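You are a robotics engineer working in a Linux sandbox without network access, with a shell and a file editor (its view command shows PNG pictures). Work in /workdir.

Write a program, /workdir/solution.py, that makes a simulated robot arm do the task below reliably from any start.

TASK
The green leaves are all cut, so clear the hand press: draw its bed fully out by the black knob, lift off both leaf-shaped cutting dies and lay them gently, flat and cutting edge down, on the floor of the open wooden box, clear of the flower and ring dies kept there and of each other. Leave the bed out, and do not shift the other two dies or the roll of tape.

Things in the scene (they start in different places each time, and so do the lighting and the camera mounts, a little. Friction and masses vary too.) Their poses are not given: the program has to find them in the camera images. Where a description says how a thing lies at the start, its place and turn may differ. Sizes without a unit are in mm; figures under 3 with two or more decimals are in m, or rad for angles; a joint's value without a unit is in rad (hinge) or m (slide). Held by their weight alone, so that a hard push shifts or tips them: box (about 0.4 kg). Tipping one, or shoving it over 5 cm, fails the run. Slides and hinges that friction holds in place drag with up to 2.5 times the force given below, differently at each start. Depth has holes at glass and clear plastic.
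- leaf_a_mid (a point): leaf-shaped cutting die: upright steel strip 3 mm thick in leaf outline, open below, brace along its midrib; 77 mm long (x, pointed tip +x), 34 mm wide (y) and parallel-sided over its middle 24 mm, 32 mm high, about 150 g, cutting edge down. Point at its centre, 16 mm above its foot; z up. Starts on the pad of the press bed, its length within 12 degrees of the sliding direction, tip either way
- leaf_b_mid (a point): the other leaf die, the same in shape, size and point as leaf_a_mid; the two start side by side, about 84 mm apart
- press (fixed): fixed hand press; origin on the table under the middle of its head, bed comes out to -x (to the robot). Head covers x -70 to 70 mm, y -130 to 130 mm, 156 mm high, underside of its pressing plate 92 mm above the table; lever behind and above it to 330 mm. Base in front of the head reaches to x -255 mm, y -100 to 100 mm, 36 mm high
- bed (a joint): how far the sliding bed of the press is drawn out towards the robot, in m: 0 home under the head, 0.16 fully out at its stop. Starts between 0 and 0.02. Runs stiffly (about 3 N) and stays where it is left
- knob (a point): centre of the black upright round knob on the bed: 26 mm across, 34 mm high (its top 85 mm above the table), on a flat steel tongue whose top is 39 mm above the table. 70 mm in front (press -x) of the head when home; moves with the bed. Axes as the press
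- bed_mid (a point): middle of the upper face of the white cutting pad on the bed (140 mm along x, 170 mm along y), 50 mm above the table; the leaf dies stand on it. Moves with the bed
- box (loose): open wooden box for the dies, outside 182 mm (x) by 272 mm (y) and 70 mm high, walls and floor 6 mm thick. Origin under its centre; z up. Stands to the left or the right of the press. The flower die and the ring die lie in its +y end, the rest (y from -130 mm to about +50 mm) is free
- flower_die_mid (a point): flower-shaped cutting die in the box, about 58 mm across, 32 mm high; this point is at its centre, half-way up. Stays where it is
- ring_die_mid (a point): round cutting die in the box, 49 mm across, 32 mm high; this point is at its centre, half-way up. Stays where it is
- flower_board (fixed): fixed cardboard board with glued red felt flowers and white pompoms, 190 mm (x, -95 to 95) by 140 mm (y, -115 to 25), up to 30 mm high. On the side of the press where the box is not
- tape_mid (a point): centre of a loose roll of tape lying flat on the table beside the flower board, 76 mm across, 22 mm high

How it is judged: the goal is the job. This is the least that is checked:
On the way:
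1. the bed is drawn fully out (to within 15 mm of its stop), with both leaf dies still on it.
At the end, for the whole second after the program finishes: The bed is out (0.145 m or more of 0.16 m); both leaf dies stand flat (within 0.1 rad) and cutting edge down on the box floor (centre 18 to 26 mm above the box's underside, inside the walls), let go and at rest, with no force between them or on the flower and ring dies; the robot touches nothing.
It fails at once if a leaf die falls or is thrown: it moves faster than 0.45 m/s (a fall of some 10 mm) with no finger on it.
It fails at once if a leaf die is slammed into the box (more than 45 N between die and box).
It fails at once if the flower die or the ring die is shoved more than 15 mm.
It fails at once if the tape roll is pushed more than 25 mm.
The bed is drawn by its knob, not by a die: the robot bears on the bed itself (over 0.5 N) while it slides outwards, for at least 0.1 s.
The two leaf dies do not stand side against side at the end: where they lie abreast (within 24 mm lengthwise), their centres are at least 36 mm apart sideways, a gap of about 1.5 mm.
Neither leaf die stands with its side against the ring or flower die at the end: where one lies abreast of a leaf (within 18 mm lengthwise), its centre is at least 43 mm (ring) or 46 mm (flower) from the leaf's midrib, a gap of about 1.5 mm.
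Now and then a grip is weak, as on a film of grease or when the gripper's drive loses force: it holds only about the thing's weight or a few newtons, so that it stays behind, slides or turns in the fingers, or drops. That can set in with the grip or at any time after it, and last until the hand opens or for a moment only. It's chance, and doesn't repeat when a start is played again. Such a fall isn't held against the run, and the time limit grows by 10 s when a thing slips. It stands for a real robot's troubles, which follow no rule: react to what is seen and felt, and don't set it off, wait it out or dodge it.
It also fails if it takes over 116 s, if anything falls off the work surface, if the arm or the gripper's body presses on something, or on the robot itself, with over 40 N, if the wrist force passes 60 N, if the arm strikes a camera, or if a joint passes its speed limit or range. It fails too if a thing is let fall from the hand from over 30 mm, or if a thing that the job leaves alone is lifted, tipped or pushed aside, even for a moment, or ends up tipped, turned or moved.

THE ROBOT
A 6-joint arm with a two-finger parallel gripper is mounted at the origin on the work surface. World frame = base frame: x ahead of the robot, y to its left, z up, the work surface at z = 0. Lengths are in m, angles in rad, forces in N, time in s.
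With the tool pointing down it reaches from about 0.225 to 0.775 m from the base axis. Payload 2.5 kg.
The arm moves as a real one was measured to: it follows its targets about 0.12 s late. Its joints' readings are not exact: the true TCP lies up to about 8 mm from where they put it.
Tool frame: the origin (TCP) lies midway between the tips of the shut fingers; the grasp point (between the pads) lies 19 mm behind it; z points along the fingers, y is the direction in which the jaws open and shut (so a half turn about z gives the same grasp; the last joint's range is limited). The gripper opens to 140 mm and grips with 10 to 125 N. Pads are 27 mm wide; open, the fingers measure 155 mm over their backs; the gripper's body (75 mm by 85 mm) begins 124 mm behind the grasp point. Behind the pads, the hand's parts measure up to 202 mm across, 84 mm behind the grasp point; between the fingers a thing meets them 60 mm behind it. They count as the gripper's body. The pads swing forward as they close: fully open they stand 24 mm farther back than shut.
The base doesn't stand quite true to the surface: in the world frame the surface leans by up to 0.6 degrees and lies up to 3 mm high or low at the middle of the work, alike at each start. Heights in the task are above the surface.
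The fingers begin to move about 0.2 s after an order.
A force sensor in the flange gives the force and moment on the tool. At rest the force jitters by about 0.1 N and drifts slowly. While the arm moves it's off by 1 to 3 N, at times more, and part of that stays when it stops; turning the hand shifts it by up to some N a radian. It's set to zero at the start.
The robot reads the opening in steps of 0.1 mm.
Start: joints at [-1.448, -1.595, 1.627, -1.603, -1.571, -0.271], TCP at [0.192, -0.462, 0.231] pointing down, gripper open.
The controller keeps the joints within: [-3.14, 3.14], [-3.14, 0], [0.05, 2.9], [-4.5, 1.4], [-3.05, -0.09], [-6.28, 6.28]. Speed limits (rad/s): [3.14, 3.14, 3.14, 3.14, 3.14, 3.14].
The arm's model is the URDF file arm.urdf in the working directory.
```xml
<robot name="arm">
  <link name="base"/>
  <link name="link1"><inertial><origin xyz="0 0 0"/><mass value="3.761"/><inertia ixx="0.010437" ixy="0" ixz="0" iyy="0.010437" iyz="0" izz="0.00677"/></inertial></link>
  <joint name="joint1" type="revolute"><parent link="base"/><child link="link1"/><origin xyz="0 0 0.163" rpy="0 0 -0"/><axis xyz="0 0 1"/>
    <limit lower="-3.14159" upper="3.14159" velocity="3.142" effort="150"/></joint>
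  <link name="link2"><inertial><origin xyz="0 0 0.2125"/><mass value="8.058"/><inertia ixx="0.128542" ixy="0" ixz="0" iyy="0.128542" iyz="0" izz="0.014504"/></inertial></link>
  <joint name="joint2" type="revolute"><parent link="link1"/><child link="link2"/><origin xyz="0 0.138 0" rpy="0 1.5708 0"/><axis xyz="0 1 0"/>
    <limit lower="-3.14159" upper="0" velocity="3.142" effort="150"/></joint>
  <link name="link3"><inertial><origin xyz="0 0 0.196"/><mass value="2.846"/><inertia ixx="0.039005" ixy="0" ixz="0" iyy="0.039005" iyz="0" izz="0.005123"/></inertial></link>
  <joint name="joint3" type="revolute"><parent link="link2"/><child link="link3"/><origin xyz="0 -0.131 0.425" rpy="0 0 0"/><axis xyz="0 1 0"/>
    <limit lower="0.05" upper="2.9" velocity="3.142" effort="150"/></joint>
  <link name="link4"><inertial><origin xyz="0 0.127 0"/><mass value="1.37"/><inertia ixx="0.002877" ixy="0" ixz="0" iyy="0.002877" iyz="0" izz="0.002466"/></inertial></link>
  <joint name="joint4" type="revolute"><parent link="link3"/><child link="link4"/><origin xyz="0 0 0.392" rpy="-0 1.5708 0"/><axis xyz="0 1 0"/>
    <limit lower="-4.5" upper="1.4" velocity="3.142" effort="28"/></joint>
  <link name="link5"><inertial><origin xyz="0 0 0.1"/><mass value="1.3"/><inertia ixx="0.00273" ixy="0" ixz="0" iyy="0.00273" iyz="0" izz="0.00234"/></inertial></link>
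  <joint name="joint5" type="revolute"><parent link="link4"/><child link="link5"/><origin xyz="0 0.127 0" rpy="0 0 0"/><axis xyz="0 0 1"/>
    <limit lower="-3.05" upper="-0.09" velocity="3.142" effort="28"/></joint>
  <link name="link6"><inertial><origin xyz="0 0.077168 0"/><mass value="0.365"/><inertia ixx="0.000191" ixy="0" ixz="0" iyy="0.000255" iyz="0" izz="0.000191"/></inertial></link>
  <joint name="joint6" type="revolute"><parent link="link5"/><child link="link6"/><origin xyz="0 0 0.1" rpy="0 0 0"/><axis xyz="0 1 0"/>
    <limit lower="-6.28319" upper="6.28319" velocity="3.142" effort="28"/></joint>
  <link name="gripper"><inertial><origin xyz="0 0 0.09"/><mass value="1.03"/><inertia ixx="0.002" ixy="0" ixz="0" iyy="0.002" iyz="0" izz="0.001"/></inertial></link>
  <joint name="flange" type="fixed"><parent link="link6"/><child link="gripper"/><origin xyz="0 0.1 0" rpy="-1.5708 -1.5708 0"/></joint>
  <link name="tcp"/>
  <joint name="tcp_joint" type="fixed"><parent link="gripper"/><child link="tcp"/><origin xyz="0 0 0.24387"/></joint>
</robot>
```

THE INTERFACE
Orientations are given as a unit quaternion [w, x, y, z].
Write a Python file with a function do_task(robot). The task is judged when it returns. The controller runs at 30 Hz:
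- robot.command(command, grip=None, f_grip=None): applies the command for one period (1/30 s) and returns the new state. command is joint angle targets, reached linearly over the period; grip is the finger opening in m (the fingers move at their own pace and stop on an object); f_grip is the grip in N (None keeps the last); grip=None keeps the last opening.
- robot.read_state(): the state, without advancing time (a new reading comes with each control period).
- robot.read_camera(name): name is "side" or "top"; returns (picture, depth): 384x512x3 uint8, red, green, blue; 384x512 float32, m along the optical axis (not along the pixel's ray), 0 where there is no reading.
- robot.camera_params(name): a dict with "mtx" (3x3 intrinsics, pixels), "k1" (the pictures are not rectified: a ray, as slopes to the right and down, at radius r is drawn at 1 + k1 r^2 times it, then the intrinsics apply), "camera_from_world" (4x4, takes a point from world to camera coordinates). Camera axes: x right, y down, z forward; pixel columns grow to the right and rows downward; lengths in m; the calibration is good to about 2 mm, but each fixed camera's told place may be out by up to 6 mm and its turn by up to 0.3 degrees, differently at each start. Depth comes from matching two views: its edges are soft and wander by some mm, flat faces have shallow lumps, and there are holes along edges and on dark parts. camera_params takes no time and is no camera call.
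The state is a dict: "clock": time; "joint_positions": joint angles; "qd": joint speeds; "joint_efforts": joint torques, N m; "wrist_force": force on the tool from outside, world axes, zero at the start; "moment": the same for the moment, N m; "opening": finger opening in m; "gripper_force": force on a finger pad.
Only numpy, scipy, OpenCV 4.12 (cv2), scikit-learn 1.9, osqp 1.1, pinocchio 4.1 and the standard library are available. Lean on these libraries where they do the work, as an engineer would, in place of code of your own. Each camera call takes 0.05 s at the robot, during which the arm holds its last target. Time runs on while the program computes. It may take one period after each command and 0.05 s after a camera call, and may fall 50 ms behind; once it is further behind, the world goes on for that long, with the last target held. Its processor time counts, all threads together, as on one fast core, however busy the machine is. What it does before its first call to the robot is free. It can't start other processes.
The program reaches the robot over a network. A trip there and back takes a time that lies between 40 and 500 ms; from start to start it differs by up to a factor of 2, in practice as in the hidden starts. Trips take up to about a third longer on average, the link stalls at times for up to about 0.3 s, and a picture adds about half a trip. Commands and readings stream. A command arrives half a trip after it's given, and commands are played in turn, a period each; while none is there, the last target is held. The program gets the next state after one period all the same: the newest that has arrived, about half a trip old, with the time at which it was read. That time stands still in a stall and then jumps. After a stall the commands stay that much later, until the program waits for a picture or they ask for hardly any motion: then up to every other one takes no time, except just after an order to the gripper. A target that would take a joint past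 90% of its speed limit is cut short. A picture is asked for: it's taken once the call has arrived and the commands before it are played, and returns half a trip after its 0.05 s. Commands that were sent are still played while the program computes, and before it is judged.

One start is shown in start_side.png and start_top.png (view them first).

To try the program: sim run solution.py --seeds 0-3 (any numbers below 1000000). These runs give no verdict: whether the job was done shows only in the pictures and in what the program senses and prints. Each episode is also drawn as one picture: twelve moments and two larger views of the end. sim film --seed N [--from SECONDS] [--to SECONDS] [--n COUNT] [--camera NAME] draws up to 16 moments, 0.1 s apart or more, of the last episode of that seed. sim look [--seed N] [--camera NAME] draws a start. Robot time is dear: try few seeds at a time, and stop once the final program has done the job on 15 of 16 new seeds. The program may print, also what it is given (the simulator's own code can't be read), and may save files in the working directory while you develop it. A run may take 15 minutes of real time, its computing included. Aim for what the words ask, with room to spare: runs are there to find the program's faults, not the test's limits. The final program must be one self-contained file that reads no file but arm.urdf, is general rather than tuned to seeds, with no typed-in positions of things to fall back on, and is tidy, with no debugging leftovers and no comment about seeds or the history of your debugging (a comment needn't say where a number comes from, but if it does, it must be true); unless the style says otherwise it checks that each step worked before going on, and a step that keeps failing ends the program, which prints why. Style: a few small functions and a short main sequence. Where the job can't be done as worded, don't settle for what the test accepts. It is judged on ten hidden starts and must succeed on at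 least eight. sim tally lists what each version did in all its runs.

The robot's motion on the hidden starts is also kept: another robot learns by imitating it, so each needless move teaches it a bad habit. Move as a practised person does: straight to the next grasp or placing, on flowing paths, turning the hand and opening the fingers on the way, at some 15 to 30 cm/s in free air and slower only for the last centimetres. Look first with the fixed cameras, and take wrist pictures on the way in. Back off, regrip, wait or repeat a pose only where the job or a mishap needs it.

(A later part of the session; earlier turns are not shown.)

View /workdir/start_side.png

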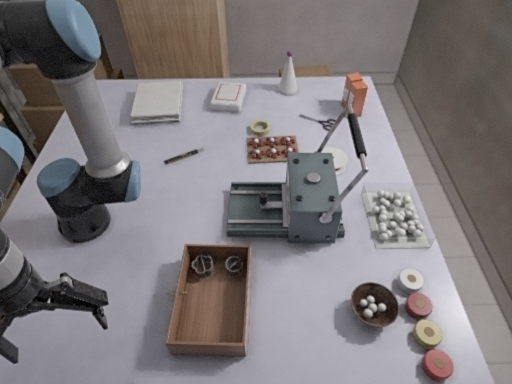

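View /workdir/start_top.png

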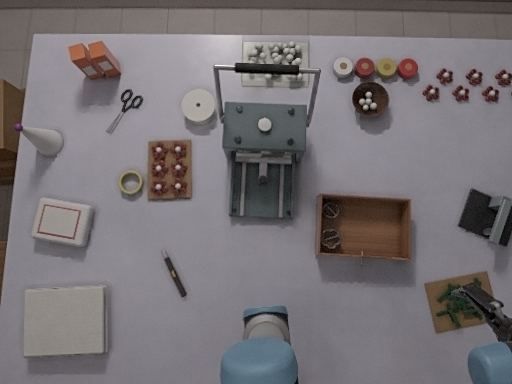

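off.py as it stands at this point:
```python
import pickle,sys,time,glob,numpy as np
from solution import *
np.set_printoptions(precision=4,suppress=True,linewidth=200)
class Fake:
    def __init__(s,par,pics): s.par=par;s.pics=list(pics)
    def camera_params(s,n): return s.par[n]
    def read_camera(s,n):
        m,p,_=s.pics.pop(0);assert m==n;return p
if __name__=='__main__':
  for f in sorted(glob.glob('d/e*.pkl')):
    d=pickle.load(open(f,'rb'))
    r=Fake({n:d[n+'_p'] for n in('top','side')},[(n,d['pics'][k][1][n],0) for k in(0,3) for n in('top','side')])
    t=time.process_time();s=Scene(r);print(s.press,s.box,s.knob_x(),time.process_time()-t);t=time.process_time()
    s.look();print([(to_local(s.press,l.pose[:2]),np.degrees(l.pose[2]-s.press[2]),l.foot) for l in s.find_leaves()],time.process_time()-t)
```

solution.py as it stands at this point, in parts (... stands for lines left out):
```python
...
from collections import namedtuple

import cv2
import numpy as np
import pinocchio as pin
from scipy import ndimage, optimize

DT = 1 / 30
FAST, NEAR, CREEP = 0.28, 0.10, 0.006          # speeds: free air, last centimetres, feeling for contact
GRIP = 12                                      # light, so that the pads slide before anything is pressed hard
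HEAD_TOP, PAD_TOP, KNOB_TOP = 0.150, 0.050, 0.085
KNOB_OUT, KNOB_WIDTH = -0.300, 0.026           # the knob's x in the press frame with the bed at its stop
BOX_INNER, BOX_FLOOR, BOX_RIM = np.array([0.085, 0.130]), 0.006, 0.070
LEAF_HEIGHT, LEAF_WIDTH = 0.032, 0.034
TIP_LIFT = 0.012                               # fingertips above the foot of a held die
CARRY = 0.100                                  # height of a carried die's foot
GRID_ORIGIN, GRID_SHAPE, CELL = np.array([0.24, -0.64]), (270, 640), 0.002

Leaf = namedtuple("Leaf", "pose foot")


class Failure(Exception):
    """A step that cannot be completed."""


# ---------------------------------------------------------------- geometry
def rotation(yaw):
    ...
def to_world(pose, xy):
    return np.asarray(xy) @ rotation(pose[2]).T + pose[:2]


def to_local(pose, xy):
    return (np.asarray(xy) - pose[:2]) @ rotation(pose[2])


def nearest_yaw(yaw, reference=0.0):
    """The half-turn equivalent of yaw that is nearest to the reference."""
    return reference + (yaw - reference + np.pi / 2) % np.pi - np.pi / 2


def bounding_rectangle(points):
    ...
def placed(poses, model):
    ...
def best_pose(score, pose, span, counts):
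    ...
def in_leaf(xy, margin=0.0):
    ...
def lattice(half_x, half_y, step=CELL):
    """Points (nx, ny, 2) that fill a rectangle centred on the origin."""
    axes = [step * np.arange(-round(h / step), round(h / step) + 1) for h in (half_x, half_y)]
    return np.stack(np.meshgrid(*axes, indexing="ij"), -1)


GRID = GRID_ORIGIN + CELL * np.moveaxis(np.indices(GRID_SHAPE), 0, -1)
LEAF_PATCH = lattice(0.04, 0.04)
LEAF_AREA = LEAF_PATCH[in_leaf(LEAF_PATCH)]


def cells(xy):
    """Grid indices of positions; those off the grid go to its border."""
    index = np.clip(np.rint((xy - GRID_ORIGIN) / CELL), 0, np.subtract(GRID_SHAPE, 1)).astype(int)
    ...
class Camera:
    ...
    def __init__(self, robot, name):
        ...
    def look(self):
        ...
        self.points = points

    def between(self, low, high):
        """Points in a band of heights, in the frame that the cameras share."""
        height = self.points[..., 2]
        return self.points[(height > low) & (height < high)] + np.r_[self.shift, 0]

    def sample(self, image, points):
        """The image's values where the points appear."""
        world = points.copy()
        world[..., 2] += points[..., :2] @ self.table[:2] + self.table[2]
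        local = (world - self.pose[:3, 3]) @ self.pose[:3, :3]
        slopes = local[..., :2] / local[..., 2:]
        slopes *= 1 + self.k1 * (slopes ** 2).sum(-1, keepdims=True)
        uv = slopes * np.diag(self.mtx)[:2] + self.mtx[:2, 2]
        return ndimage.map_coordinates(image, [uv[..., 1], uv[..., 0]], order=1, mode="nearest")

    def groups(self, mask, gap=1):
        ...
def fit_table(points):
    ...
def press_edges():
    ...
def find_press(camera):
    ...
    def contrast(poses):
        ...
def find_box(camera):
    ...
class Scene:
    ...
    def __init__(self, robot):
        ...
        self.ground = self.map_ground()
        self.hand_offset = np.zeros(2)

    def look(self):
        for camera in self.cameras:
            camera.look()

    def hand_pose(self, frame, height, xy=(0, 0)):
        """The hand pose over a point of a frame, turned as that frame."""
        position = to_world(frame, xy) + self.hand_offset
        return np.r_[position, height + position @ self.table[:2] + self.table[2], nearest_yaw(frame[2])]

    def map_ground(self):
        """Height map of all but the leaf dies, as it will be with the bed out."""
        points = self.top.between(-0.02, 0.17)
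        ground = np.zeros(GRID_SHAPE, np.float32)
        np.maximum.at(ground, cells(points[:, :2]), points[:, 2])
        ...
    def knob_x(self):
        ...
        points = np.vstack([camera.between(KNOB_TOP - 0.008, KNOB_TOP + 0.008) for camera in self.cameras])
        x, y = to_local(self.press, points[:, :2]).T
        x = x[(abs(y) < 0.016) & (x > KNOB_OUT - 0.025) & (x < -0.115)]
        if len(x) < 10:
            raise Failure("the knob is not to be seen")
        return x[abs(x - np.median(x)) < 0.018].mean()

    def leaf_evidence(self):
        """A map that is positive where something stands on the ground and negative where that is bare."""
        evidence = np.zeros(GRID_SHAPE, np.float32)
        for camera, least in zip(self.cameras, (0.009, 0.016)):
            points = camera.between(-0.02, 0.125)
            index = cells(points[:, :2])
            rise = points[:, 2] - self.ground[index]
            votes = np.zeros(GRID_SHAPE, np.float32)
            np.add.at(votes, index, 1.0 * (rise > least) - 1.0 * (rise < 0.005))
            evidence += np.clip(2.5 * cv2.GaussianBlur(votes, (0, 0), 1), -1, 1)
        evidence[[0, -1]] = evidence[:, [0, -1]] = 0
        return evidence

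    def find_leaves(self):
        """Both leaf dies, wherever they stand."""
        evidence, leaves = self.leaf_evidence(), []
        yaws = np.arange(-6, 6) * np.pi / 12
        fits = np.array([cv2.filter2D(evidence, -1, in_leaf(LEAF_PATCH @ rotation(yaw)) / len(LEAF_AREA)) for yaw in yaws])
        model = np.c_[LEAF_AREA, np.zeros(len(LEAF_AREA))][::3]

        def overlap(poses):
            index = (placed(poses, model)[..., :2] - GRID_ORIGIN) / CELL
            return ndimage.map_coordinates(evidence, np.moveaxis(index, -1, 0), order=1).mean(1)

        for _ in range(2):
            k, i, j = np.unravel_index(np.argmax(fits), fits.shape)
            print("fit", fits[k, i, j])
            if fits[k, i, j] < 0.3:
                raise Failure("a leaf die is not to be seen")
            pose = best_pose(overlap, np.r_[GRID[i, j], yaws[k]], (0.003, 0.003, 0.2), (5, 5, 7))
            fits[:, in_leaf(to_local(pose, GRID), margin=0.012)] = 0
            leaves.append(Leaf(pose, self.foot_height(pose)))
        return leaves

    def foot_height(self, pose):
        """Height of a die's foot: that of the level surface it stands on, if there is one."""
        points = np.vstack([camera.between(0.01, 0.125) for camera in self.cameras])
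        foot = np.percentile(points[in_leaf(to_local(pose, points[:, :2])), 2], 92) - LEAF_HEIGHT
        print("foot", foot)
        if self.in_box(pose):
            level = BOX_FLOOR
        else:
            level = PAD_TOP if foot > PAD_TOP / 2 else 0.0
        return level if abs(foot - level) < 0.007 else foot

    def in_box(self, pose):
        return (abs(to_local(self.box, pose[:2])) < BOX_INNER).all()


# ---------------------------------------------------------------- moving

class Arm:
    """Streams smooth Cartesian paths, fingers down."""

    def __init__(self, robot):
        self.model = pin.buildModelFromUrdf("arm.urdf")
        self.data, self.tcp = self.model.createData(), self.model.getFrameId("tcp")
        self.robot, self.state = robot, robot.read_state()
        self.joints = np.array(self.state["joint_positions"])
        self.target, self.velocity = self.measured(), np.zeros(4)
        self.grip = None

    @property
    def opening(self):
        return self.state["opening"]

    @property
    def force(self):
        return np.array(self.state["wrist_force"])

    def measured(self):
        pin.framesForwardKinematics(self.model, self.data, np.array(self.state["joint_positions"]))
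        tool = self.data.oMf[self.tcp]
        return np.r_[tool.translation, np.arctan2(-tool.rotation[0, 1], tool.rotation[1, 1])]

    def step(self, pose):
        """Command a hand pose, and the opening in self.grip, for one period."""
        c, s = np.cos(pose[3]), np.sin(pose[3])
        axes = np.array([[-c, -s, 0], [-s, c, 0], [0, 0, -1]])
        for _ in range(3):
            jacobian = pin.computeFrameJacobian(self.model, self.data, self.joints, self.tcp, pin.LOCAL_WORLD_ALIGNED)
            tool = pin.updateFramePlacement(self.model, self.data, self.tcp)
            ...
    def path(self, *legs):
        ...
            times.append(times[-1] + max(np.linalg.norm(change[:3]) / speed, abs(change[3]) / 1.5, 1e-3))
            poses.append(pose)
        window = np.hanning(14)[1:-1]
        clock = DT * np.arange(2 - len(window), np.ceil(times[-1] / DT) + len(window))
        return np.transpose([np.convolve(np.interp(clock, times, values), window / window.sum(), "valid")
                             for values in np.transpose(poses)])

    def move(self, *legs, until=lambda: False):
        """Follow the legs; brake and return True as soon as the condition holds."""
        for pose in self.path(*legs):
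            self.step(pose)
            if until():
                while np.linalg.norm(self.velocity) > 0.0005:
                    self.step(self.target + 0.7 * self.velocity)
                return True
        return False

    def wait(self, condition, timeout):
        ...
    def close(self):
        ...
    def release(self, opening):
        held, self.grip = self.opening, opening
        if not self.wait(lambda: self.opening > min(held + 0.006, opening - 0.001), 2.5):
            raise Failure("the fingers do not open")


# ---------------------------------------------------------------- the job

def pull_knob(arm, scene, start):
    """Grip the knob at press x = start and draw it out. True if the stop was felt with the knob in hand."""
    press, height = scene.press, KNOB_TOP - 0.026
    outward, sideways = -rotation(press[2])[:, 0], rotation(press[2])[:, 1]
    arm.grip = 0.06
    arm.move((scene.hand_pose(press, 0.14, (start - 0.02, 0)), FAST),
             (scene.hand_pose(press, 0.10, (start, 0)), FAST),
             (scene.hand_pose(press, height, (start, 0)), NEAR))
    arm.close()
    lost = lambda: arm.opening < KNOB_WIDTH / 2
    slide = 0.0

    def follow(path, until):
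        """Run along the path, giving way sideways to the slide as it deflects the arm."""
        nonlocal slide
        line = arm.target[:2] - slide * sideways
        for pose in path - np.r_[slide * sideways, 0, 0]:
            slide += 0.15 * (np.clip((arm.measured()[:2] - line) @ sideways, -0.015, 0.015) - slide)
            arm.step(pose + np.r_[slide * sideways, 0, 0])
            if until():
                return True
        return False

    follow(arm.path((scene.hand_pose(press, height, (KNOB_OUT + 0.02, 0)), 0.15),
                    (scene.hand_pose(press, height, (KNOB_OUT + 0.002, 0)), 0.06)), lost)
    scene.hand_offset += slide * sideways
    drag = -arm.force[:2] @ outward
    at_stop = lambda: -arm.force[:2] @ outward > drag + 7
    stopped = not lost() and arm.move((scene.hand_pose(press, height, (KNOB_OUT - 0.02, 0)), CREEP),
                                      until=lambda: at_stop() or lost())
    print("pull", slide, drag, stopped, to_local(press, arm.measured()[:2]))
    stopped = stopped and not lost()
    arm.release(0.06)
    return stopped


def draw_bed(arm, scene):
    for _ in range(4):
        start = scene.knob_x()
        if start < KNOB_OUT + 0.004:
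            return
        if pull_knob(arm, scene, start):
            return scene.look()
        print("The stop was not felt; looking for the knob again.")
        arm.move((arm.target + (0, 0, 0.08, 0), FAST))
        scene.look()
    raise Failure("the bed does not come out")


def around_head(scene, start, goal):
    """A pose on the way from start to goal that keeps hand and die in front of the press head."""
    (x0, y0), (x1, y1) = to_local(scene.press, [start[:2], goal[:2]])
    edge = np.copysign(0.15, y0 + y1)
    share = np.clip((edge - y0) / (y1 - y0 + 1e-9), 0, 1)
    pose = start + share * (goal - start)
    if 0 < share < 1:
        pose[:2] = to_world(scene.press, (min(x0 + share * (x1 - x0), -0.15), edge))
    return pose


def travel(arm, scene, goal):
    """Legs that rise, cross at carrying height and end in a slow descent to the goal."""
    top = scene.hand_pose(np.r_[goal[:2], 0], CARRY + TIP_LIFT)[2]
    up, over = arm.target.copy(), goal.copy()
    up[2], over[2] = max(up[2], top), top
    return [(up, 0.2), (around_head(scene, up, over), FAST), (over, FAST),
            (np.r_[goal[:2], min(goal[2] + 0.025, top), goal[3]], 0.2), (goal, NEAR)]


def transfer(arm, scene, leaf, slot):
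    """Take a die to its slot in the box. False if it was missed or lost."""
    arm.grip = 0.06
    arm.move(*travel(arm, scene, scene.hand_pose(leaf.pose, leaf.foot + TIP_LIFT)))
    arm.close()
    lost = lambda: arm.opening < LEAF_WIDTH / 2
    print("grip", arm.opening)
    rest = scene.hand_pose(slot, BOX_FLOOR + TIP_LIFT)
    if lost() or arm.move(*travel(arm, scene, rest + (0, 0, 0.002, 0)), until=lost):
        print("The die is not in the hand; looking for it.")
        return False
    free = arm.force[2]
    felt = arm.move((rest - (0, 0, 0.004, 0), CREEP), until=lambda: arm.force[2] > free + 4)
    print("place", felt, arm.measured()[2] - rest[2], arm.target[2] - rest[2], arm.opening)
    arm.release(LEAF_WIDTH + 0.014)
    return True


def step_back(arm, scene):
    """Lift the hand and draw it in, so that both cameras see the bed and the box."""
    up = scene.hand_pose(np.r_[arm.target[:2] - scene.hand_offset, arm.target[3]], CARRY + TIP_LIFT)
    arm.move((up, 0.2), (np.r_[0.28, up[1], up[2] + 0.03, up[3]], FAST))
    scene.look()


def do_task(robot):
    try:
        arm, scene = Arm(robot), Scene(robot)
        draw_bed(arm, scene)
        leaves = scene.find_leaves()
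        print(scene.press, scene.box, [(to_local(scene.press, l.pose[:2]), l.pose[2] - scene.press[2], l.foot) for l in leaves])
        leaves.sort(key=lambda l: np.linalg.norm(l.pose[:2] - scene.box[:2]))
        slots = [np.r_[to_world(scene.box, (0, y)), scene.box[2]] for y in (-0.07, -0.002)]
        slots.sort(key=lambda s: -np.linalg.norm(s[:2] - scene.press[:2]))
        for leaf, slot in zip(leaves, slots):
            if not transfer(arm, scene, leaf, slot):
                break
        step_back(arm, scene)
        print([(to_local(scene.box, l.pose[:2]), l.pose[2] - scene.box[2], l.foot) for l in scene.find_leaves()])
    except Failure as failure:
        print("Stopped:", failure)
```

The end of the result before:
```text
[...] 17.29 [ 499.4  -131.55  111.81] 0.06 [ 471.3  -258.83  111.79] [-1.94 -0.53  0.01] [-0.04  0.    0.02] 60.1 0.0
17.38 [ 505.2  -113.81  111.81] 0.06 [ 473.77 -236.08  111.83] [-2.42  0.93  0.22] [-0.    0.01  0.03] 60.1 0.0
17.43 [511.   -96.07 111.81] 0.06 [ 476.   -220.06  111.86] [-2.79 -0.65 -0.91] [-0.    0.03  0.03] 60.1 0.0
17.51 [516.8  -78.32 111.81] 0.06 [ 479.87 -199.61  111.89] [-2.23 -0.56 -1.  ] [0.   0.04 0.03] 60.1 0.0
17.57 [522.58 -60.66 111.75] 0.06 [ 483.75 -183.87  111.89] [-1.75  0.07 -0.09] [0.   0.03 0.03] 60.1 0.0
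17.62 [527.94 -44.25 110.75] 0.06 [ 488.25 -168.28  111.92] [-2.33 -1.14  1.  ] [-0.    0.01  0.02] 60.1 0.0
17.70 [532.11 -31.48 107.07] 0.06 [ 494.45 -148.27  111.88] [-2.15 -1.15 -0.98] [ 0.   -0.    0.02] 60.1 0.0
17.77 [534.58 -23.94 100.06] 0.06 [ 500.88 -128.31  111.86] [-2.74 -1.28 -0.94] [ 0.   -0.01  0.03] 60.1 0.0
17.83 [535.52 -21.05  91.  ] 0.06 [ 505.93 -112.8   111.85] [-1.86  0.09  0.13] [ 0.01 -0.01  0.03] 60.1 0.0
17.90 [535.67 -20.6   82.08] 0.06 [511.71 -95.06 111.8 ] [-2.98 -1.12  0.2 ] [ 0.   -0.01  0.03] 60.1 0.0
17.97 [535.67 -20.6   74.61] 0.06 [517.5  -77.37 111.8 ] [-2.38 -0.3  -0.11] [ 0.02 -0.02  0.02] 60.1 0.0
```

```bash
cd /workdir; python3 - <<'E'
s=open('solution.py').read()
a=s.index('    def leaf_evidence(self):'); b=s.index('# ---------------------------------------------------------------- moving')
s=s[:a]+'''    def leaf_evidence(self):
        """A map that is positive where something stands on the ground and negative where that is bare."""
        evidence = np.zeros(GRID_SHAPE, np.float32)
        for camera, least in zip(self.cameras, (0.009, 0.016)):
            points = camera.between(-0.02, 0.125)
            index = cells(points[:, :2])
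            rise = points[:, 2] - self.ground[index]
            votes = np.zeros(GRID_SHAPE, np.float32)
            np.add.at(votes, index, np.float32(rise > least) - np.float32(rise < 0.005))
            votes[[0, -1]] = votes[:, [0, -1]] = 0
            evidence += np.clip(2.5 * cv2.GaussianBlur(votes, (0, 0), 1), -1, 1)
        return evidence

    def find_leaves(self):
        """Both leaf dies, wherever they stand."""
        evidence, leaves = self.leaf_evidence(), []
        model = np.c_[LEAF_AREA, np.zeros(len(LEAF_AREA))][::3]

        def overlap(poses):
            index = (placed(poses, model)[..., :2] - GRID_ORIGIN) / CELL
            return ndimage.map_coordinates(evidence, np.moveaxis(index, -1, 0), order=1).mean(1)

        for _ in range(2):
            peak = np.argmax(cv2.GaussianBlur(np.maximum(evidence, 0), (0, 0), 6))
            pose = best_pose(overlap, np.r_[GRID.reshape(-1, 2)[peak], 0], (0.016, 0.016, np.pi / 2), (7, 7, 13))
            print("fit", overlap(pose[None])[0])
            if overlap(pose[None])[0] < 0.3:
                raise Failure("a leaf die is not to be seen")
            evidence[cells(to_world(pose, LEAF_PATCH[in_leaf(LEAF_PATCH, margin=0.004)]))] = 0
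            leaves.append(self.measure_leaf(pose))
        return leaves

    def measure_leaf(self, pose):
        """How high the die at this pose stands, and whether it is flat on a level surface."""
        top, side = (points_in(pose, camera.between(-0.01, 0.125)) for camera in self.cameras)
        top, side = top[in_leaf(top)], side[in_leaf(side)]
        x, _, height = np.vstack([top, side]).T
        zones = [height[abs(x - centre) < 0.013] for centre in (-0.024, 0, 0.024)]
        feet = np.array([np.percentile(zone, 92) - 0.029 if len(zone) else np.nan for zone in zones])
        level = BOX_FLOOR if self.in_box(pose) else PAD_TOP * (feet[1] > PAD_TOP / 2)
        flat = not (abs(feet - level) > 0.005).any()
        core = lambda p: p[(abs(p[:, 0]) < 0.02) & (abs(p[:, 1]) < 0.009), 2] - feet[1]
        print("feet", feet, flat, [np.percentile(core(p), [20, 50, 80]) if len(core(p)) else None for p in (top, side)])
        return Leaf(pose, level if flat else feet[1], flat)

    def in_box(self, pose):
        return (abs(to_local(self.box, pose[:2])) < BOX_INNER).all()

    def is_stowed(self, leaf, other):
        """Flat on the box floor, and clear of the other leaf and of the dies that are kept there."""
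        halo = to_world(leaf.pose, LEAF_PATCH[in_leaf(LEAF_PATCH, margin=0.003)])
        inside = halo[(abs(to_local(self.box, halo)) < BOX_INNER - 0.012).all(1)]
        return (leaf.flat and self.in_box(leaf.pose) and (self.ground[cells(inside)] > 0.02).sum() < 3
                and not in_leaf(to_local(other.pose, halo), margin=0.003).any())

    def free_slot(self, other):
        """A place in the free part of the box with room for the fingers beside the other leaf, or None."""
        slots = [np.r_[to_world(self.box, (0, y)), self.box[2]] for y in SLOTS]
        slots.sort(key=lambda slot: -np.linalg.norm(slot[:2] - self.press[:2]))
        outline = to_world(other.pose, LEAF_AREA)
        return next((slot for slot in slots if not (abs(to_local(slot, outline)) < (0.06, 0.04)).all(1).any()), None)

    def choose_grasp(self, leaf):
        """The first of the grasps whose fingers come down in free space, or else the least obstructed."""
        points = self.top.between(leaf.foot + TIP_LIFT - 0.003, 0.16)
        points = points[~in_leaf(to_local(leaf.pose, points[:, :2]), margin=0.005)]

        def obstruction(grasp):
            x, y, height = points_in(leaf.pose + (0, 0, grasp.turn), points).T
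            back = grasp.opening / 2 + 0.013 + 0.15 * (height - leaf.foot - TIP_LIFT)
            return max(((abs(x) < 0.019) & (abs(y) > grasp.width / 2) & (abs(y) < back)).sum(), 3)

        print("obstruction", [obstruction(g) for g in GRASPS])
        return min(GRASPS, key=obstruction)


'''+s[b:]
s=s.replace('''def nearest_yaw(''','''def points_in(pose, points):
    return np.c_[to_local(pose, points[:, :2]), points[:, 2]]


def nearest_yaw(''')
s=s.replace('''Leaf = namedtuple("Leaf", "pose foot")
''','''Leaf = namedtuple("Leaf", "pose foot flat")
Grasp = namedtuple("Grasp", "turn width opening")
GRASPS = [Grasp(0, LEAF_WIDTH, 0.06), Grasp(0, LEAF_WIDTH, 0.048), Grasp(np.pi / 2, LEAF_LENGTH, 0.095)]
''')
s=s.replace('LEAF_HEIGHT, LEAF_WIDTH = 0.032, 0.034','LEAF_LENGTH, LEAF_WIDTH = 0.077, 0.034')
s=s.replace('TIP_LIFT = 0.012 ','SLOTS = (-0.070, -0.002)                       # where the leaves go, along the box\'s y\nTIP_LIFT = 0.013 ')
s=s.replace('LEAF_PATCH = lattice(0.04, 0.04)','LEAF_PATCH = lattice(0.046, 0.024, CELL * 0.7)').replace('LEAF_AREA)))][::3]','XX').replace('[::3]\n\n        def overlap','[::7]\n\n        def overlap')
s=s.replace("FAST, NEAR, CREEP = 0.28, 0.10, 0.006 ","FAST, NEAR, CREEP = 0.28, 0.10, 0.008 ")
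a=s.index('    def move(self'); b=s.index('    def wait(')
s=s[:a]+'''    def move(self, *legs, until=lambda: False, steer=lambda pose: pose):
        """Follow the legs, each pose passed through steer. Brake and return True once the condition holds."""
        for pose in self.path(*legs):
            self.step(steer(pose))
            if until():
                while np.linalg.norm(self.velocity[:2]) > 0.001:
                    self.step(self.target + self.velocity * (0.7, 0.7, 0, 0.7))
                return True
        return False

'''+s[b:]
a=s.index('def pull_knob')
s=s[:a]+'''def pull_knob(arm, scene, start):
    """Grip the knob at press x = start and draw it out. True if the stop was felt with the knob in hand."""
    at = lambda x, height=KNOB_TOP - 0.026: scene.hand_pose(scene.press, height, (x, 0))
    inward, sideways = rotation(scene.press[2]).T
    arm.grip = 0.06
    arm.move((at(start - 0.02, 0.14), FAST), (at(start, 0.10), FAST), (at(start), NEAR))
    free = arm.force
    arm.close()
    lost = lambda: arm.opening < KNOB_WIDTH - 0.008
    blocked = lambda: (arm.force - free)[:2] @ inward > 13
    give = np.zeros(4)

    def give_way(pose):
        """Drift sideways as the slide deflects the arm."""
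        deflected = np.clip((arm.measured() - pose)[:2] @ sideways, -0.015, 0.015)
        give[:2] += 0.2 * (deflected * sideways - give[:2])
        return pose + give

    arm.move((at(KNOB_OUT + 0.02), 0.15), (at(KNOB_OUT + 0.002), 0.06), (at(KNOB_OUT - 0.02), 0.012),
             until=lambda: lost() or blocked(), steer=give_way)
    reached = (arm.measured() - at(KNOB_OUT))[:2] @ inward < 0.006
    at_stop = reached and blocked() and not lost()
    print("pull", give[:2] @ sideways, at_stop, (arm.measured() - at(KNOB_OUT))[:2] @ inward)
    if at_stop:
        scene.hand_offset += give[:2]
    arm.release(0.06)
    return at_stop


def draw_bed(arm, scene):
    """Pull until the bed is felt or seen to be at its stop; the pictures are fresh afterwards."""
    for _ in range(4):
        start = scene.knob_x()
        if start < KNOB_OUT + 0.005:
            return
        if pull_knob(arm, scene, start):
            return scene.look()
        print("The stop was not felt; looking for the knob again.")
        step_back(arm, scene)
    raise Failure("the bed does not come out")


def cross(arm, scene, goal):
    """Legs that rise and cross to above the goal, keeping hand and die in front of the press head."""
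    up, over = arm.target.copy(), goal.copy()
    up[2], over[2] = max(up[2], scene.clear_z(up)), scene.clear_z(goal)
    legs = [(up, 0.2), (over, FAST)]
    (x0, y0), (x1, y1) = to_local(scene.press, [up[:2], over[:2]])
    corner = np.copysign(0.15, y0 + y1)
    if (y0 - corner) * (y1 - corner) < 0:
        share = (corner - y0) / (y1 - y0)
        via = up + share * (over - up)
        via[:2] = to_world(scene.press, (min(x0 + share * (x1 - x0), -0.15), corner))
        legs.insert(1, (via, FAST))
    return legs


def raised(pose, dz):
    return pose + (0, 0, dz, 0)


def pick(arm, scene, leaf, grasp):
    """Come down round the die and shut the fingers. True if they hold it."""
    goal = scene.hand_pose(leaf.pose + (0, 0, grasp.turn), leaf.foot + TIP_LIFT, near=arm.target[3])
    free = arm.force[2]
    roomy = leaf.flat and grasp == GRASPS[0]

    def open_on_the_way(pose):
        if pose[2] > scene.clear_z(pose) - 0.02:
            arm.grip = grasp.opening
        return pose

    descent = [(raised(goal, 0.025), 0.2), (goal, NEAR)] if roomy else [(raised(goal, 0.035), 0.05), (goal, 0.012)]
    if arm.move(*cross(arm, scene, goal), *descent, until=lambda: arm.force[2] > free + 12, steer=open_on_the_way):
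        return False
    arm.close()
    print("grip", arm.opening)
    return arm.opening > grasp.width - 0.008


def lay(arm, scene, slot, grasp):
    """Carry the die to the slot, set it down and let go. False if it was lost on the way."""
    rest = scene.hand_pose(slot + (0, 0, grasp.turn), BOX_FLOOR + TIP_LIFT, near=arm.target[3])
    lost = lambda: arm.opening < grasp.width - 0.008
    forces = []

    def landed():
        """A die that has slid or turned touches early, and is pressed back into its seat."""
        above = arm.measured()[2] - rest[2]
        forces.append(arm.force[2])
        return forces[-1] - np.median(forces) > (4 if above < 0.003 else 30)

    # The last centimetres are slow enough to stop short of a die that has dropped under the fingers.
    felt = arm.move(*cross(arm, scene, rest), (raised(rest, 0.04), 0.2), (raised(rest, 0.026), 0.045),
             (raised(rest, 0.002), 0.018), (raised(rest, -0.006), CREEP), until=lambda: lost() or landed())
    print("place", felt, arm.measured()[2] - rest[2], arm.target[2] - rest[2], arm.opening)
    if lost():
        return False
    if arm.measured()[2] > rest[2] + 0.008:
        raise Failure("something is in the way in the box")
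    arm.release(grasp.width + 0.014)
    return True


def step_back(arm, scene):
    """Lift the hand, draw it in so that the cameras see the bed and the box, and look."""
    up = arm.target.copy()
    up[2] = max(up[2], scene.clear_z(up))
    arm.move((up, 0.2), (np.r_[0.28, up[1], up[2] + 0.03, up[3]], FAST))
    scene.look()


def stow(arm, scene, leaves):
    """One round of moving dies into the box; it ends at the first mishap. True if there was nothing to move."""
    leaves = sorted(leaves, key=lambda leaf: np.linalg.norm(leaf.pose[:2] - scene.box[:2]))
    todo = [i for i in (0, 1) if not scene.is_stowed(leaves[i], leaves[1 - i])]
    if todo and scene.free_slot(leaves[1 - todo[0]]) is None:
        todo = [1 - todo[0], todo[0]]
    for i in todo:
        slot, grasp = scene.free_slot(leaves[1 - i]), scene.choose_grasp(leaves[i])
        if slot is None:
            raise Failure("there is no room in the box")
        if not (pick(arm, scene, leaves[i], grasp) and lay(arm, scene, slot, grasp)):
            print("The die is not in the hand; looking for it.")
            break
        leaves[i] = Leaf(slot, BOX_FLOOR, True)
    return not todo


def do_task(robot):
    try:
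        arm, scene = Arm(robot), Scene(robot)
        for _ in range(6):
            if _ == 0: draw_bed(arm, scene)
            leaves = scene.find_leaves()
            print([(to_local(scene.box, l.pose[:2]), l.pose[2] - scene.box[2], l.foot) for l in leaves])
            if stow(arm, scene, leaves):
                return print("Done: the bed is out and both leaf dies stand in the box.", scene.knob_x())
            step_back(arm, scene)
            scene.box = find_box(scene.top)
        raise Failure("the dies keep ending up out of place")
    except Failure as failure:
        print("Stopped:", failure)
'''
s=s.replace('''    def hand_pose(self, frame, height, xy=(0, 0)):
        """The hand pose over a point of a frame, turned as that frame."""
        position = to_world(frame, xy) + self.hand_offset
        return np.r_[position, height + position @ self.table[:2] + self.table[2], nearest_yaw(frame[2])]
''','''    def hand_pose(self, frame, height, xy=(0, 0), near=0.0):
        """The hand pose over a point of a frame, turned as that frame or a half turn more."""
        position = to_world(frame, xy) + self.hand_offset
        return np.r_[position, height + position @ self.table[:2] + self.table[2], nearest_yaw(frame[2], near)]

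    def clear_z(self, hand):
        """The hand's z, where it is, for crossing with a die."""
        return CARRY + TIP_LIFT + hand[:2] @ self.table[:2] + self.table[2]
''')
open('solution.py','w').write(s)
E
cat > off2.py <<'E'
from off import *
for f in sys.argv[1:]:
    par,pics,log=pickle.load(open(f,'rb'));r=Fake(par,pics);print(f)
    t=time.process_time();s=Scene(r);print(time.process_time()-t)
    while r.pics:
        t=time.process_time();s.look()
        try:
            L=s.find_leaves();print([(to_local(s.box,l.pose[:2]),round(np.degrees(nearest_yaw(l.pose[2]-s.box[2]))),l.foot) for l in L],s.is_stowed(*L),s.is_stowed(*L[::-1]),[s.choose_grasp(l) for l in L],time.process_time()-t)
            print(s.knob_x())
        except Failure as e: print(e)
E
OMP_NUM_THREADS=1 OPENBLAS_NUM_THREADS=1 python3 off2.py d/r*.pkl | sed 's/np.float64//g;s/array//g'
```

```text
d/r013c21de_0.pkl
0.46795944599999995
fit 1.2883413
feet [0.0483 0.0496 0.0474] True [([0.0093, 0.017 , 0.0209]), ([0.016 , 0.0238, 0.0281])]
fit 1.1814222
feet [0.05   0.0494 0.05  ] True [([0.0094, 0.0135, 0.02  ]), ([0.0228, 0.0279, 0.0301])]
obstruction [3, 3, np.int64(19)]
obstruction [3, 3, 3]
[(([0.0569, 0.3141]), -37, (0.05)), (([0.1025, 0.3859]), -37, (0.05))] False False [Grasp(turn=0, width=0.034, opening=0.06), Grasp(turn=0, width=0.034, opening=0.06)] 0.09509230499999988
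-0.30389789589824673
fit 1.0011652
feet [0.0054 0.0053 0.006 ] True [([0.0134, 0.0214, 0.0243]), ([0.0135, 0.0218, 0.0272])]
fit 0.9807827
feet [0.0047 0.0055 0.0055] True [([0.0176, 0.0232, 0.027 ]), ([0.0067, 0.0179, 0.0251])]
obstruction [np.int64(11), np.int64(11), np.int64(10)]
obstruction [np.int64(34), np.int64(21), np.int64(6)]
[(([-0.006 , -0.0078]), 0, 0.006), (([-0.0018, -0.0742]), -4, 0.006)] True True [Grasp(turn=1.5707963267948966, width=0.077, opening=0.095), Grasp(turn=1.5707963267948966, width=0.077, opening=0.095)] 0.10482910200000006
-0.3020943413706476
d/r01ed8844_0.pkl
0.4103017900000001
fit 1.3323513
feet [0.0502 0.0507 0.0507] True [([0.0062, 0.0131, 0.0202]), ([0.0249, 0.0276, 0.0293])]
fit 1.3434105
feet [0.0498 0.05   0.0489] True [([0.006 , 0.0121, 0.0174]), ([0.022 , 0.0269, 0.0291])]
obstruction [3, 3, 3]
obstruction [3, 3, 3]
[(([0.0347, 0.4064]), -11, (0.05)), (([0.0088, 0.3272]), -27, (0.05))] False False [Grasp(turn=0, width=0.034, opening=0.06), Grasp(turn=0, width=0.034, opening=0.06)] 0.0959676260000002
-0.29319604634319246
fit 1.3210348
feet [0.0061 0.0067 0.0063] True [([0.0156, 0.0223, 0.0267]), ([0.009 , 0.0195, 0.0258])]
fit 1.3604158
feet [0.0055 0.0062 0.0059] True [([0.0126, 0.0213, 0.0252]), ([0.0091, 0.0214, 0.0267])]
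obstruction [np.int64(13), np.int64(7), 3]
obstruction [np.int64(9), np.int64(9), np.int64(3)]
[(([-0.0041, -0.0732]), -2, 0.006), (([-0.0041, -0.0063]), -6, 0.006)] True True [Grasp(turn=1.5707963267948966, width=0.077, opening=0.095), Grasp(turn=1.5707963267948966, width=0.077, opening=0.095)] 0.1015239240000001
-0.2986979005782694
d/r028aa7ad_0.pkl
0.1995307989999997
fit 1.2246659
feet [0.0506 0.0514 0.0514] True [([0.0047, 0.0124, 0.0173]), ([0.0226, 0.0266, 0.0291])]
fit 1.0926609
feet [0.0493 0.0495 0.0497] True [([0.0046, 0.0117, 0.0163]), ([0.0238, 0.0279, 0.0298])]
obstruction [3, 3, 3]
obstruction [3, 3, 3]
[(([ 0.0248, -0.3674]), -4, (0.05)), (([ 0.0118, -0.2783]), -9, (0.05))] False False [Grasp(turn=0, width=0.034, opening=0.06), Grasp(turn=0, width=0.034, opening=0.06)] 0.09625318799999993
the knob is not to be seen
fit 1.256961
feet [0.0511 0.051  0.0506] True [([0.0064, 0.0123, 0.0179]), ([0.0228, 0.0272, 0.0294])]
fit 1.0246365
feet [0.0495 0.0503 0.0503] True [([0.0035, 0.0098, 0.014 ]), ([0.0245, 0.0267, 0.0291])]
obstruction [3, 3, 3]
obstruction [3, 3, 3]
[(([ 0.0242, -0.3673]), -8, (0.05)), (([ 0.0125, -0.2763]), -6, (0.05))] False False [Grasp(turn=0, width=0.034, opening=0.06), Grasp(turn=0, width=0.034, opening=0.06)] 0.09940477700000017
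-0.3003434426795152
d/r033f8205_0.pkl
0.235182145
fit 1.2464191
feet [0.0493 0.0501 0.0512] True [([0.0076, 0.0126, 0.0181]), ([0.0237, 0.0273, 0.0285])]
fit 1.2298241
feet [0.0503 0.0506 0.0492] True [([0.0078, 0.0134, 0.0217]), ([0.0255, 0.0272, 0.0292])]
obstruction [3, 3, 3]
obstruction [3, 3, 3]
[(([ 0.0702, -0.331 ]), 16, (0.05)), (([ 0.0503, -0.2466]), 14, (0.05))] False False [Grasp(turn=0, width=0.034, opening=0.06), Grasp(turn=0, width=0.034, opening=0.06)] 0.10045703699999997
the knob is not to be seen
fit 1.1090988
feet [0.0055 0.0082 0.0073] True [([0.011 , 0.0149, 0.0209]), ([0.0254, 0.0275, 0.029 ])]
fit 1.0365674
feet [0.0056 0.0067 0.0076] True [([0.01  , 0.0171, 0.0226]), ([0.0269, 0.0278, 0.0295])]
obstruction [np.int64(4), np.int64(4), 3]
obstruction [3, 3, 3]
[(([0.0007, 0.0027]), -7, 0.006), (([ 0.0013, -0.0643]), -2, 0.006)] True True [Grasp(turn=1.5707963267948966, width=0.077, opening=0.095), Grasp(turn=0, width=0.034, opening=0.06)] 0.10564335699999994
-0.29874175494828015
```

```bash
cd /workdir; python3 - <<'E'
s=open('solution.py').read()
s=s.replace('''    def sample(self, image''','''    def crests(self, low, high):
        """As between, without the points that the soft depth edges smear down from a top to the ground."""
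        height = self.points[..., 2]
        crest = height > ndimage.maximum_filter(np.nan_to_num(height), 3) - 0.007
        return self.points[crest & (height > low) & (height < high)] + np.r_[self.shift, 0]

    def sample(self, image''')
s=s.replace("points = self.top.between(leaf.foot + TIP_LIFT - 0.003, 0.16)","points = self.top.crests(leaf.foot + TIP_LIFT - 0.003, 0.16)")
open('solution.py','w').write(s)
E
OMP_NUM_THREADS=1 OPENBLAS_NUM_THREADS=1 python3 off2.py d/r*.pkl | grep obstr | tr '\n' ' '
cat > inj.py <<'E'

# ---- development fault injection: let go for a moment, some time after the n-th grip
_cmd=_Rec.command
def _command(s,q,g=None,f=None):
    if not hasattr(s,'n'):
        rng=np.random.default_rng(int(abs(s.par['top']['camera_from_world'][0][3])*1e9)+SALT)
        s.n=0;s.prev=None;s.k=-1;s.which=rng.choice(WHICH);s.at=int(rng.uniform(*WHEN)*30);print('INJECT',s.which,s.at/30)
    if g==0 and s.prev!=0:
        s.n+=1
        if s.n==s.which: s.k=0
    s.prev=g
    if s.k>=0:
        s.k+=1
        if s.at<=s.k<s.at+DUR and g==0: g=0.036 if s.which>1 else 0.028
    return _cmd(s,q,g,f)
_Rec.command=_command
E
cat > goi.sh <<'E'
(cat solution.py wrap.py; echo "$2"; cat inj.py) > devi.py; sim run devi.py --seeds $1 | sed 's/np.float64//g;s/array//g;s/np.int64//g'
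E
echo; bash goi.sh 10-15 "SALT=0;WHICH=[2,3];WHEN=(0.9,2.0);DUR=5"
```

```text
obstruction [3, 3, np.int64(5)] obstruction [3, 3, 3] obstruction [np.int64(8), np.int64(8), np.int64(4)] obstruction [np.int64(17), np.int64(8), 3] obstruction [3, 3, 3] obstruction [3, 3, 3] obstruction [3, 3, 3] obstruction [3, 3, 3] obstruction [3, 3, 3] obstruction [3, 3, 3] obstruction [3, 3, 3] obstruction [3, 3, 3] obstruction [3, 3, 3] obstruction [3, 3, 3] obstruction [3, 3, 3] obstruction [3, 3, 3] 
seed 10: ran (36.96 s, 0.65 s of it while the program computed)
  peaks (forces smoothed over 0.04 s; joint_speed as a share of its limit): {'wrist_N': 25.96, 'joint_speed': 0.51}
  printed:
    INJECT 2 0.9
    pull -0.0019051917331568335 True -0.00014543531466727433
    fit 1.2237308
    feet [0.049  0.0503 0.0491] True [([0.0052, 0.0119, 0.0179]), ([0.0242, 0.0271, 0.0289])]
    fit 1.2852402
    feet [0.0498 0.0492 0.0493] True [([0.0056, 0.0131, 0.0194]), ([0.021 , 0.0256, 0.029 ])]
    [(([0.1179, 0.384 ]), (-0.13850943942114524), (0.05)), (([0.0978, 0.3083]), (-0.4003088272202948), (0.05))]
    obstruction [3, 3, 3]
    grip 0.034749
    place True 0.0012721972630174924 -0.0016532636060680589 0.034749
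    obstruction [3, 3, 3]
    grip 0.033748
    place True 0.09354037074684769 0.09661315126296519 0.0
    The die is not in the hand; looking for it.
    fit 1.3894703
    feet [0.004  0.0064 0.0064] True [([0.0152, 0.0209, 0.025 ]), ([0.0088, 0.0198, 0.0257])]
    fit 1.1343641
    feet [0.0494 0.0503 0.0489] True [([0.0049, 0.0102, 0.018 ]), ([0.0237, 0.0262, 0.0286])]
    [(([0.0045, 0.0742]), (-3.016325931446703), 0.006), (([-0.119 , -0.3831]), (-3.1908588566461358), (0.05))]
    obstruction [3, 3, 3]
    grip 0.034177
    place True 0.09144443273947835 0.09601033667334231 0.0
    The die is not in the hand; looking for it.
    fit 1.2585083
    feet [0.0489 0.0509 0.0493] True [([0.0057, 0.0115, 0.0165]), ([0.0216, 0.0262, 0.0283])]
    fit 1.3078934
    feet [0.0041 0.0062 0.0045] True [([0.0153, 0.0204, 0.0251]), ([0.0096, 0.0193, 0.026 ])]
    [(([-0.1178, -0.3829]), (-3.3366637046187506), (0.05)), (([0.0037, 0.0736]), (-3.016686675086457), 0.006)]
    obstruction [3, 3, 3]
    grip 0.035750000000000004
    place True 0.001184942527041103 -0.001691792536786734 0.035321
    fit 1.4145224
    feet [0.0052 0.0053 0.0058] True [([0.0134, 0.0201, 0.0241]), ([0.0123, 0.0222, 0.027 ])]
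    fit 1.3806686
    feet [0.0043 0.0063 0.0045] True [([0.0153, 0.021 , 0.025 ]), ([0.0092, 0.0196, 0.0243])]
    [(([0.0044, 0.0009]), (-3.1088784301647503), 0.006), (([0.0039, 0.0741]), (-3.0216119675650335), 0.006)]
    Done: the bed is out and both leaf dies stand in the box. -0.29841285595024514
    d/r00b2a7b5_0.pkl
seed 11: stopped at 23.77 s: the force at the wrist passed 60 N (23.77 s, 0.73 s of it while the program computed)
  peaks (forces smoothed over 0.04 s; joint_speed as a share of its limit): {'wrist_N': 62.16, 'joint_speed': 0.61}
  printed:
    INJECT 3 1.3666666666666667
    pull 0.0030640837013365704 True 0.0010268019497587256
    fit 1.2351774
    feet [0.0505 0.0497 0.0499] True [([0.0085, 0.0142, 0.0201]), ([0.0255, 0.0276, 0.03  ])]
    fit 1.195885
    feet [0.0509 0.0509 0.049 ] True [([0.0055, 0.0116, 0.0177]), ([0.0195, 0.0253, 0.0289])]
    [(([-0.0126, -0.2507]), (-0.29224014836882084), (0.05)), (([ 0.0051, -0.3394]), (-0.059529581436243414), (0.05))]
    obstruction [3, 3, 3]
    grip 0.03432
    place True -0.00022169619323404374 -0.0030373498419098074 0.03432
    obstruction [3, 3, (36)]
    grip 0.033319
    place True 0.09356148676165557 0.06648776769243159 0.011583000000000001
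    The die is not in the hand; looking for it.
    fit 1.0229448
    feet [0.0065 0.0068 0.0027] True [([0.0124, 0.0175, 0.0213]), ([0.0249, 0.0271, 0.0284])]
    fit 0.51497257
    feet [-0.0002 -0.0033 -0.0052] False [([0.0054, 0.0077, 0.01  ]), ([0.0164, 0.0215, 0.0254])]
    [(([0.0039, 0.0024]), (-0.00738003909768685), 0.006), (([ 0.002 , -0.1614]), (-0.38553471036312503), (-0.0033142380322561914))]
    obstruction [(36), (21), (19)]
    The die is not in the hand; looking for it.
    d/r034085a7_0.pkl
seed 12: ran (83.74 s, 0.71 s of it while the program computed)
  peaks (forces smoothed over 0.04 s; joint_speed as a share of its limit): {'wrist_N': 36.2, 'joint_speed': 0.47}
  printed:
    INJECT 3 1.5666666666666667
    pull -0.00103403244717454 True 0.00018268862993587305
    fit 1.1685427
    feet [0.0499 0.051  0.049 ] True [([0.007 , 0.0139, 0.0216]), ([0.0248, 0.0276, 0.0295])]
    fit 1.121961
    feet [0.05   0.0492 0.05  ] True [([0.0065, 0.0125, 0.019 ]), ([0.026 , 0.0281, 0.03  ])]
    [(([-0.0154,  0.5332]), (0.008234628476704685), (0.05)), (([0.017 , 0.4571]), (0.21185637454270972), (0.05))]
    obstruction [3, 3, 3]
    grip 0.033462
    place True 0.000135706484996485 -0.002816728465449411 0.033462
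    obstruction [3, 3, 3]
    grip 0.033605
    place True 0.09532559101110778 0.09510796230885053 0.0
    The die is not in the hand; looking for it.
    fit 1.5484878
    feet [0.0056 0.0067 0.0039] False [([0.0244, 0.0265, 0.0286]), ([0.0246, 0.0264, 0.0278])]
    fit 1.3826711
    feet [0.0052 0.0061 0.0074] True [([0.0155, 0.0207, 0.0251]), ([0.0091, 0.0204, 0.0265])]
    [(([-0.0219, -0.2283]), (-2.869652151023251), (0.006704854731261371)), (([0.0033, 0.0729]), (-3.1023627179558284), 0.006)]
    obstruction [3, 3, 3]
    grip 0.031317000000000005
    place True 0.002747771907257484 -0.003255608890888691 0.031317000000000005
    fit 1.7031473
    feet [0.011  0.0126 0.0101] False [([0.0239, 0.0261, 0.0282]), ([0.025 , 0.0265, 0.028 ])]
    fit 1.4070623
    feet [0.0049 0.0065 0.0073] True [([0.014 , 0.0209, 0.0269]), ([0.0081, 0.0189, 0.0256])]
    [(([-0.0033, -0.0024]), (-0.04888677907207447), (0.012574311086662123)), (([-0.0028, -0.073 ]), (0.06746850439421417), 0.006)]
    obstruction [3, 3, 3]
    grip 0.031174
    place True 0.0058362520813417685 0.0001399792671401348 0.031174
    fit 1.6157423
    feet [0.0112 0.0121 0.009 ] False [([0.0231, 0.0246, 0.0271]), ([0.0246, 0.0264, 0.028 ])]
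    fit 1.4205594
    feet [0.0052 0.0061 0.0068] True [([0.0132, 0.0208, 0.026 ]), ([0.0094, 0.0193, 0.026 ])]
    [(([-0.001 ,  0.0066]), (-3.246310644318511), (0.012144510144380272)), (([0.0025, 0.0726]), (-3.129955360852222), 0.006)]
    obstruction [3, 3, 3]
    grip 0.031603
    place True 0.021002173340116434 0.014723609975750389 0.018733
    The die is not in the hand; looking for it.
    fit 1.6148955
    feet [0.0111 0.0121 0.0093] False [([0.0231, 0.025 , 0.0267]), ([0.0251, 0.027 , 0.0285])]
    fit 1.4354799
    feet [0.0054 0.0067 0.0074] True [([0.0175, 0.0236, 0.0266]), ([0.0077, 0.0197, 0.026 ])]
    [(([-0.0009,  0.0002]), (-3.24007215746226), (0.012136163439207582)), (([0.0027, 0.0723]), (-3.1237168739959715), 0.006)]
    obstruction [3, 3, 3]
    grip 0.03146
    place True 0.004839288532005832 -0.00037800029469292097 0.031174
    fit 1.626138
    feet [0.0116 0.0123 0.0097] False [([0.024 , 0.0262, 0.028 ]), ([0.0255, 0.027 , 0.0286])]
    fit 1.4373856
    feet [0.006  0.0068 0.0071] True [([0.0147, 0.0214, 0.0261]), ([0.0076, 0.0193, 0.0262])]
    [(([0.0003, 0.0033]), (-3.1589728977376863), (0.012273384932549484)), (([0.0029, 0.0728]), (-3.129884076871114), 0.006)]
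    obstruction [3, 3, 3]
    grip 0.031174
    place False -0.0031222857940946674 -0.005999999999999998 0.031174
    Stopped: the dies keep ending up out of place
    d/r01bbe6ed_0.pkl
seed 13: ran (46.71 s, 0.64 s of it while the program computed)
  peaks (forces smoothed over 0.04 s; joint_speed as a share of its limit): {'wrist_N': 40.38, 'joint_speed': 0.52}
  printed:
    INJECT 2 1.6666666666666667
    pull 0.0005933512375265092 True 0.000582533584101377
    fit 1.3642734
    feet [0.0499 0.0511 0.0498] True [([0.0075, 0.0129, 0.0187]), ([0.0219, 0.0253, 0.0282])]
    fit 1.2550571
    feet [0.0497 0.0502 0.0491] True [([0.0078, 0.0152, 0.0209]), ([0.0228, 0.027 , 0.0294])]
    [(([0.1209, 0.2512]), (-0.026419256482499875), (0.05)), (([0.1088, 0.3374]), (-0.37548510688136594), (0.05))]
    obstruction [3, 3, 3]
    grip 0.033176000000000004
    place True 0.09417078404962091 0.0719543419218872 0.01573
    The die is not in the hand; looking for it.
    fit 1.5144703
    feet [0.0114 0.0123 0.0107] False [([0.0248, 0.0271, 0.0287]), ([0.0252, 0.0268, 0.0283])]
    fit 1.3013647
    feet [0.0493 0.0503 0.0483] True [([0.0083, 0.0145, 0.0201]), ([0.0232, 0.0264, 0.0288])]
    [(([ 0.0394, -0.0176]), (0.65008328450298), (0.012305034342913173)), (([0.1037, 0.3391]), (-0.4262030875601897), (0.05))]
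    obstruction [3, 3, (11)]
    grip 0.031031000000000003
    place True 0.005352057019547048 -0.001976201634145077 0.031031000000000003
    obstruction [3, 3, 3]
    grip 0.034749
    place True 0.0004929299504634263 -0.0028973181285737934 0.034749
    fit 1.585376
    feet [0.0122 0.0132 0.0094] False [([0.0225, 0.0252, 0.0287]), ([0.0243, 0.027 , 0.0282])]
    fit 1.4043335
    feet [0.0047 0.0072 0.0077] True [([0.0102, 0.0147, 0.0209]), ([0.0132, 0.0238, 0.0283])]
    [(([-0.0045,  0.0739]), (-3.217729623999457), (0.013163727322471511)), (([0.0006, 0.0058]), (-3.072285519666596), 0.006)]
    obstruction [3, 3, 3]
    grip 0.031031000000000003
    place True 0.01224952285737924 0.004634081300072923 0.025740000000000002
    The die is not in the hand; looking for it.
    fit 1.4295615
    feet [0.0045 0.0065 0.0062] True [([0.0102, 0.0174, 0.0224]), ([0.0107, 0.0214, 0.0267])]
    fit -0.33526555
    Stopped: a leaf die is not to be seen
    d/r02d7316a_0.pkl
seed 14: ran (25.8 s, 0.44 s of it while the program computed)
  peaks (forces smoothed over 0.04 s; joint_speed as a share of its limit): {'wrist_N': 27.47, 'joint_speed': 0.59}
  printed:
    INJECT 3 1.1666666666666667
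    pull -6.035485486747454e-05 True -8.965624801023537e-06
    fit 1.4593976
    feet [0.0497 0.0503 0.05  ] True [([0.0083, 0.0134, 0.0175]), ([0.0199, 0.0264, 0.029 ])]
    fit 1.252018
    feet [0.0506 0.0504 0.0513] True [([0.0081, 0.0135, 0.0206]), ([0.0249, 0.0277, 0.0301])]
    [(([-0.0122,  0.2679]), (-0.3787330416570256), (0.05)), (([0.0034, 0.351 ]), (-0.17511129559102048), (0.05))]
    obstruction [3, 3, 3]
    grip 0.03432
    place True -0.0007351471388534828 -0.002860439130756379 0.03432
    obstruction [3, 3, 3]
    grip 0.035750000000000004
    place True -0.0007528547913919822 -0.004514819701362235 0.035464
    fit 1.3808721
    feet [0.0045 0.0066 0.0055] True [([0.0134, 0.0201, 0.0242]), ([0.0084, 0.0209, 0.0259])]
    fit 1.3223606
    feet [0.0048 0.0066 0.0053] True [([0.0165, 0.0224, 0.0264]), ([0.0083, 0.0192, 0.0262])]
    [(([-0.    ,  0.0051]), (-3.146090603123091), 0.006), (([0.0015, 0.0726]), (-3.146090603123091), 0.006)]
    Done: the bed is out and both leaf dies stand in the box. -0.29905876723964087
    d/r013b2611_0.pkl
seed 15: ran (34.62 s, 0.53 s of it while the program computed)
  peaks (forces smoothed over 0.04 s; joint_speed as a share of its limit): {'wrist_N': 26.06, 'joint_speed': 0.46}
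  printed:
    INJECT 3 1.9
    pull -0.0007294021877947922 True -0.001441691923699621
    fit 1.2311478
    feet [0.0488 0.0497 0.0505] True [([0.0082, 0.0154, 0.0228]), ([0.0267, 0.028 , 0.0295])]
    fit 1.1428084
    feet [0.0494 0.0495 0.0489] True [([0.0059, 0.012 , 0.0185]), ([0.0243, 0.0278, 0.0292])]
    [(([0.1725, 0.5293]), (-0.032003648063416504), (0.05)), (([0.1688, 0.4494]), (0.1134404562694442), (0.05))]
    obstruction [3, 3, 3]
    grip 0.033319
    place True 3.494184509733253e-05 -0.0028144352953835775 0.033319
    obstruction [3, 3, 3]
    grip 0.033319
    place True 0.09471506589878478 0.09454429193487632 0.0
    The die is not in the hand; looking for it.
    fit 1.2019641
    feet [0.0004 0.0006 0.0008] True [([0.0144, 0.0191, 0.0235]), ([0.0203, 0.0251, 0.0293])]
    fit 1.2299776
    feet [0.0048 0.0055 0.0052] True [([0.0153, 0.022 , 0.026 ]), ([0.0067, 0.0175, 0.0246])]
    [(([0.071 , 0.2423]), (-0.05875451079117542), (0.0)), (([-0.0043, -0.0704]), (-0.029665689924603264), 0.006)]
    obstruction [3, 3, 3]
    grip 0.034749
    place True -0.00018695575608221673 -0.003015074167906204 0.034749
    fit 1.2797081
    feet [0.0048 0.0062 0.0056] True [([0.0131, 0.0208, 0.0248]), ([0.0101, 0.0218, 0.027 ])]
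    fit 1.3839113
    feet [0.0053 0.0067 0.006 ] True [([0.0141, 0.0208, 0.0258]), ([0.0063, 0.0181, 0.0259])]
    [(([0.003 , 0.0049]), (-3.171700566999652), 0.006), (([0.0031, 0.0705]), (-3.171700566999652), 0.006)]
    Done: the bed is out and both leaf dies stand in the box. -0.30029921358998923
    d/r02bef7b5_0.pkl
seed 10 drawn, picture: /workdir/pics/film_20_10.png
seed 11 drawn, picture: /workdir/pics/film_20_11.png
seed 12 drawn, picture: /workdir/pics/film_20_12.png
seed 13 drawn, picture: /workdir/pics/film_20_13.png
seed 14 drawn, picture: /workdir/pics/film_20_14.png
seed 15 drawn, picture: /workdir/pics/film_20_15.png
6 run
```

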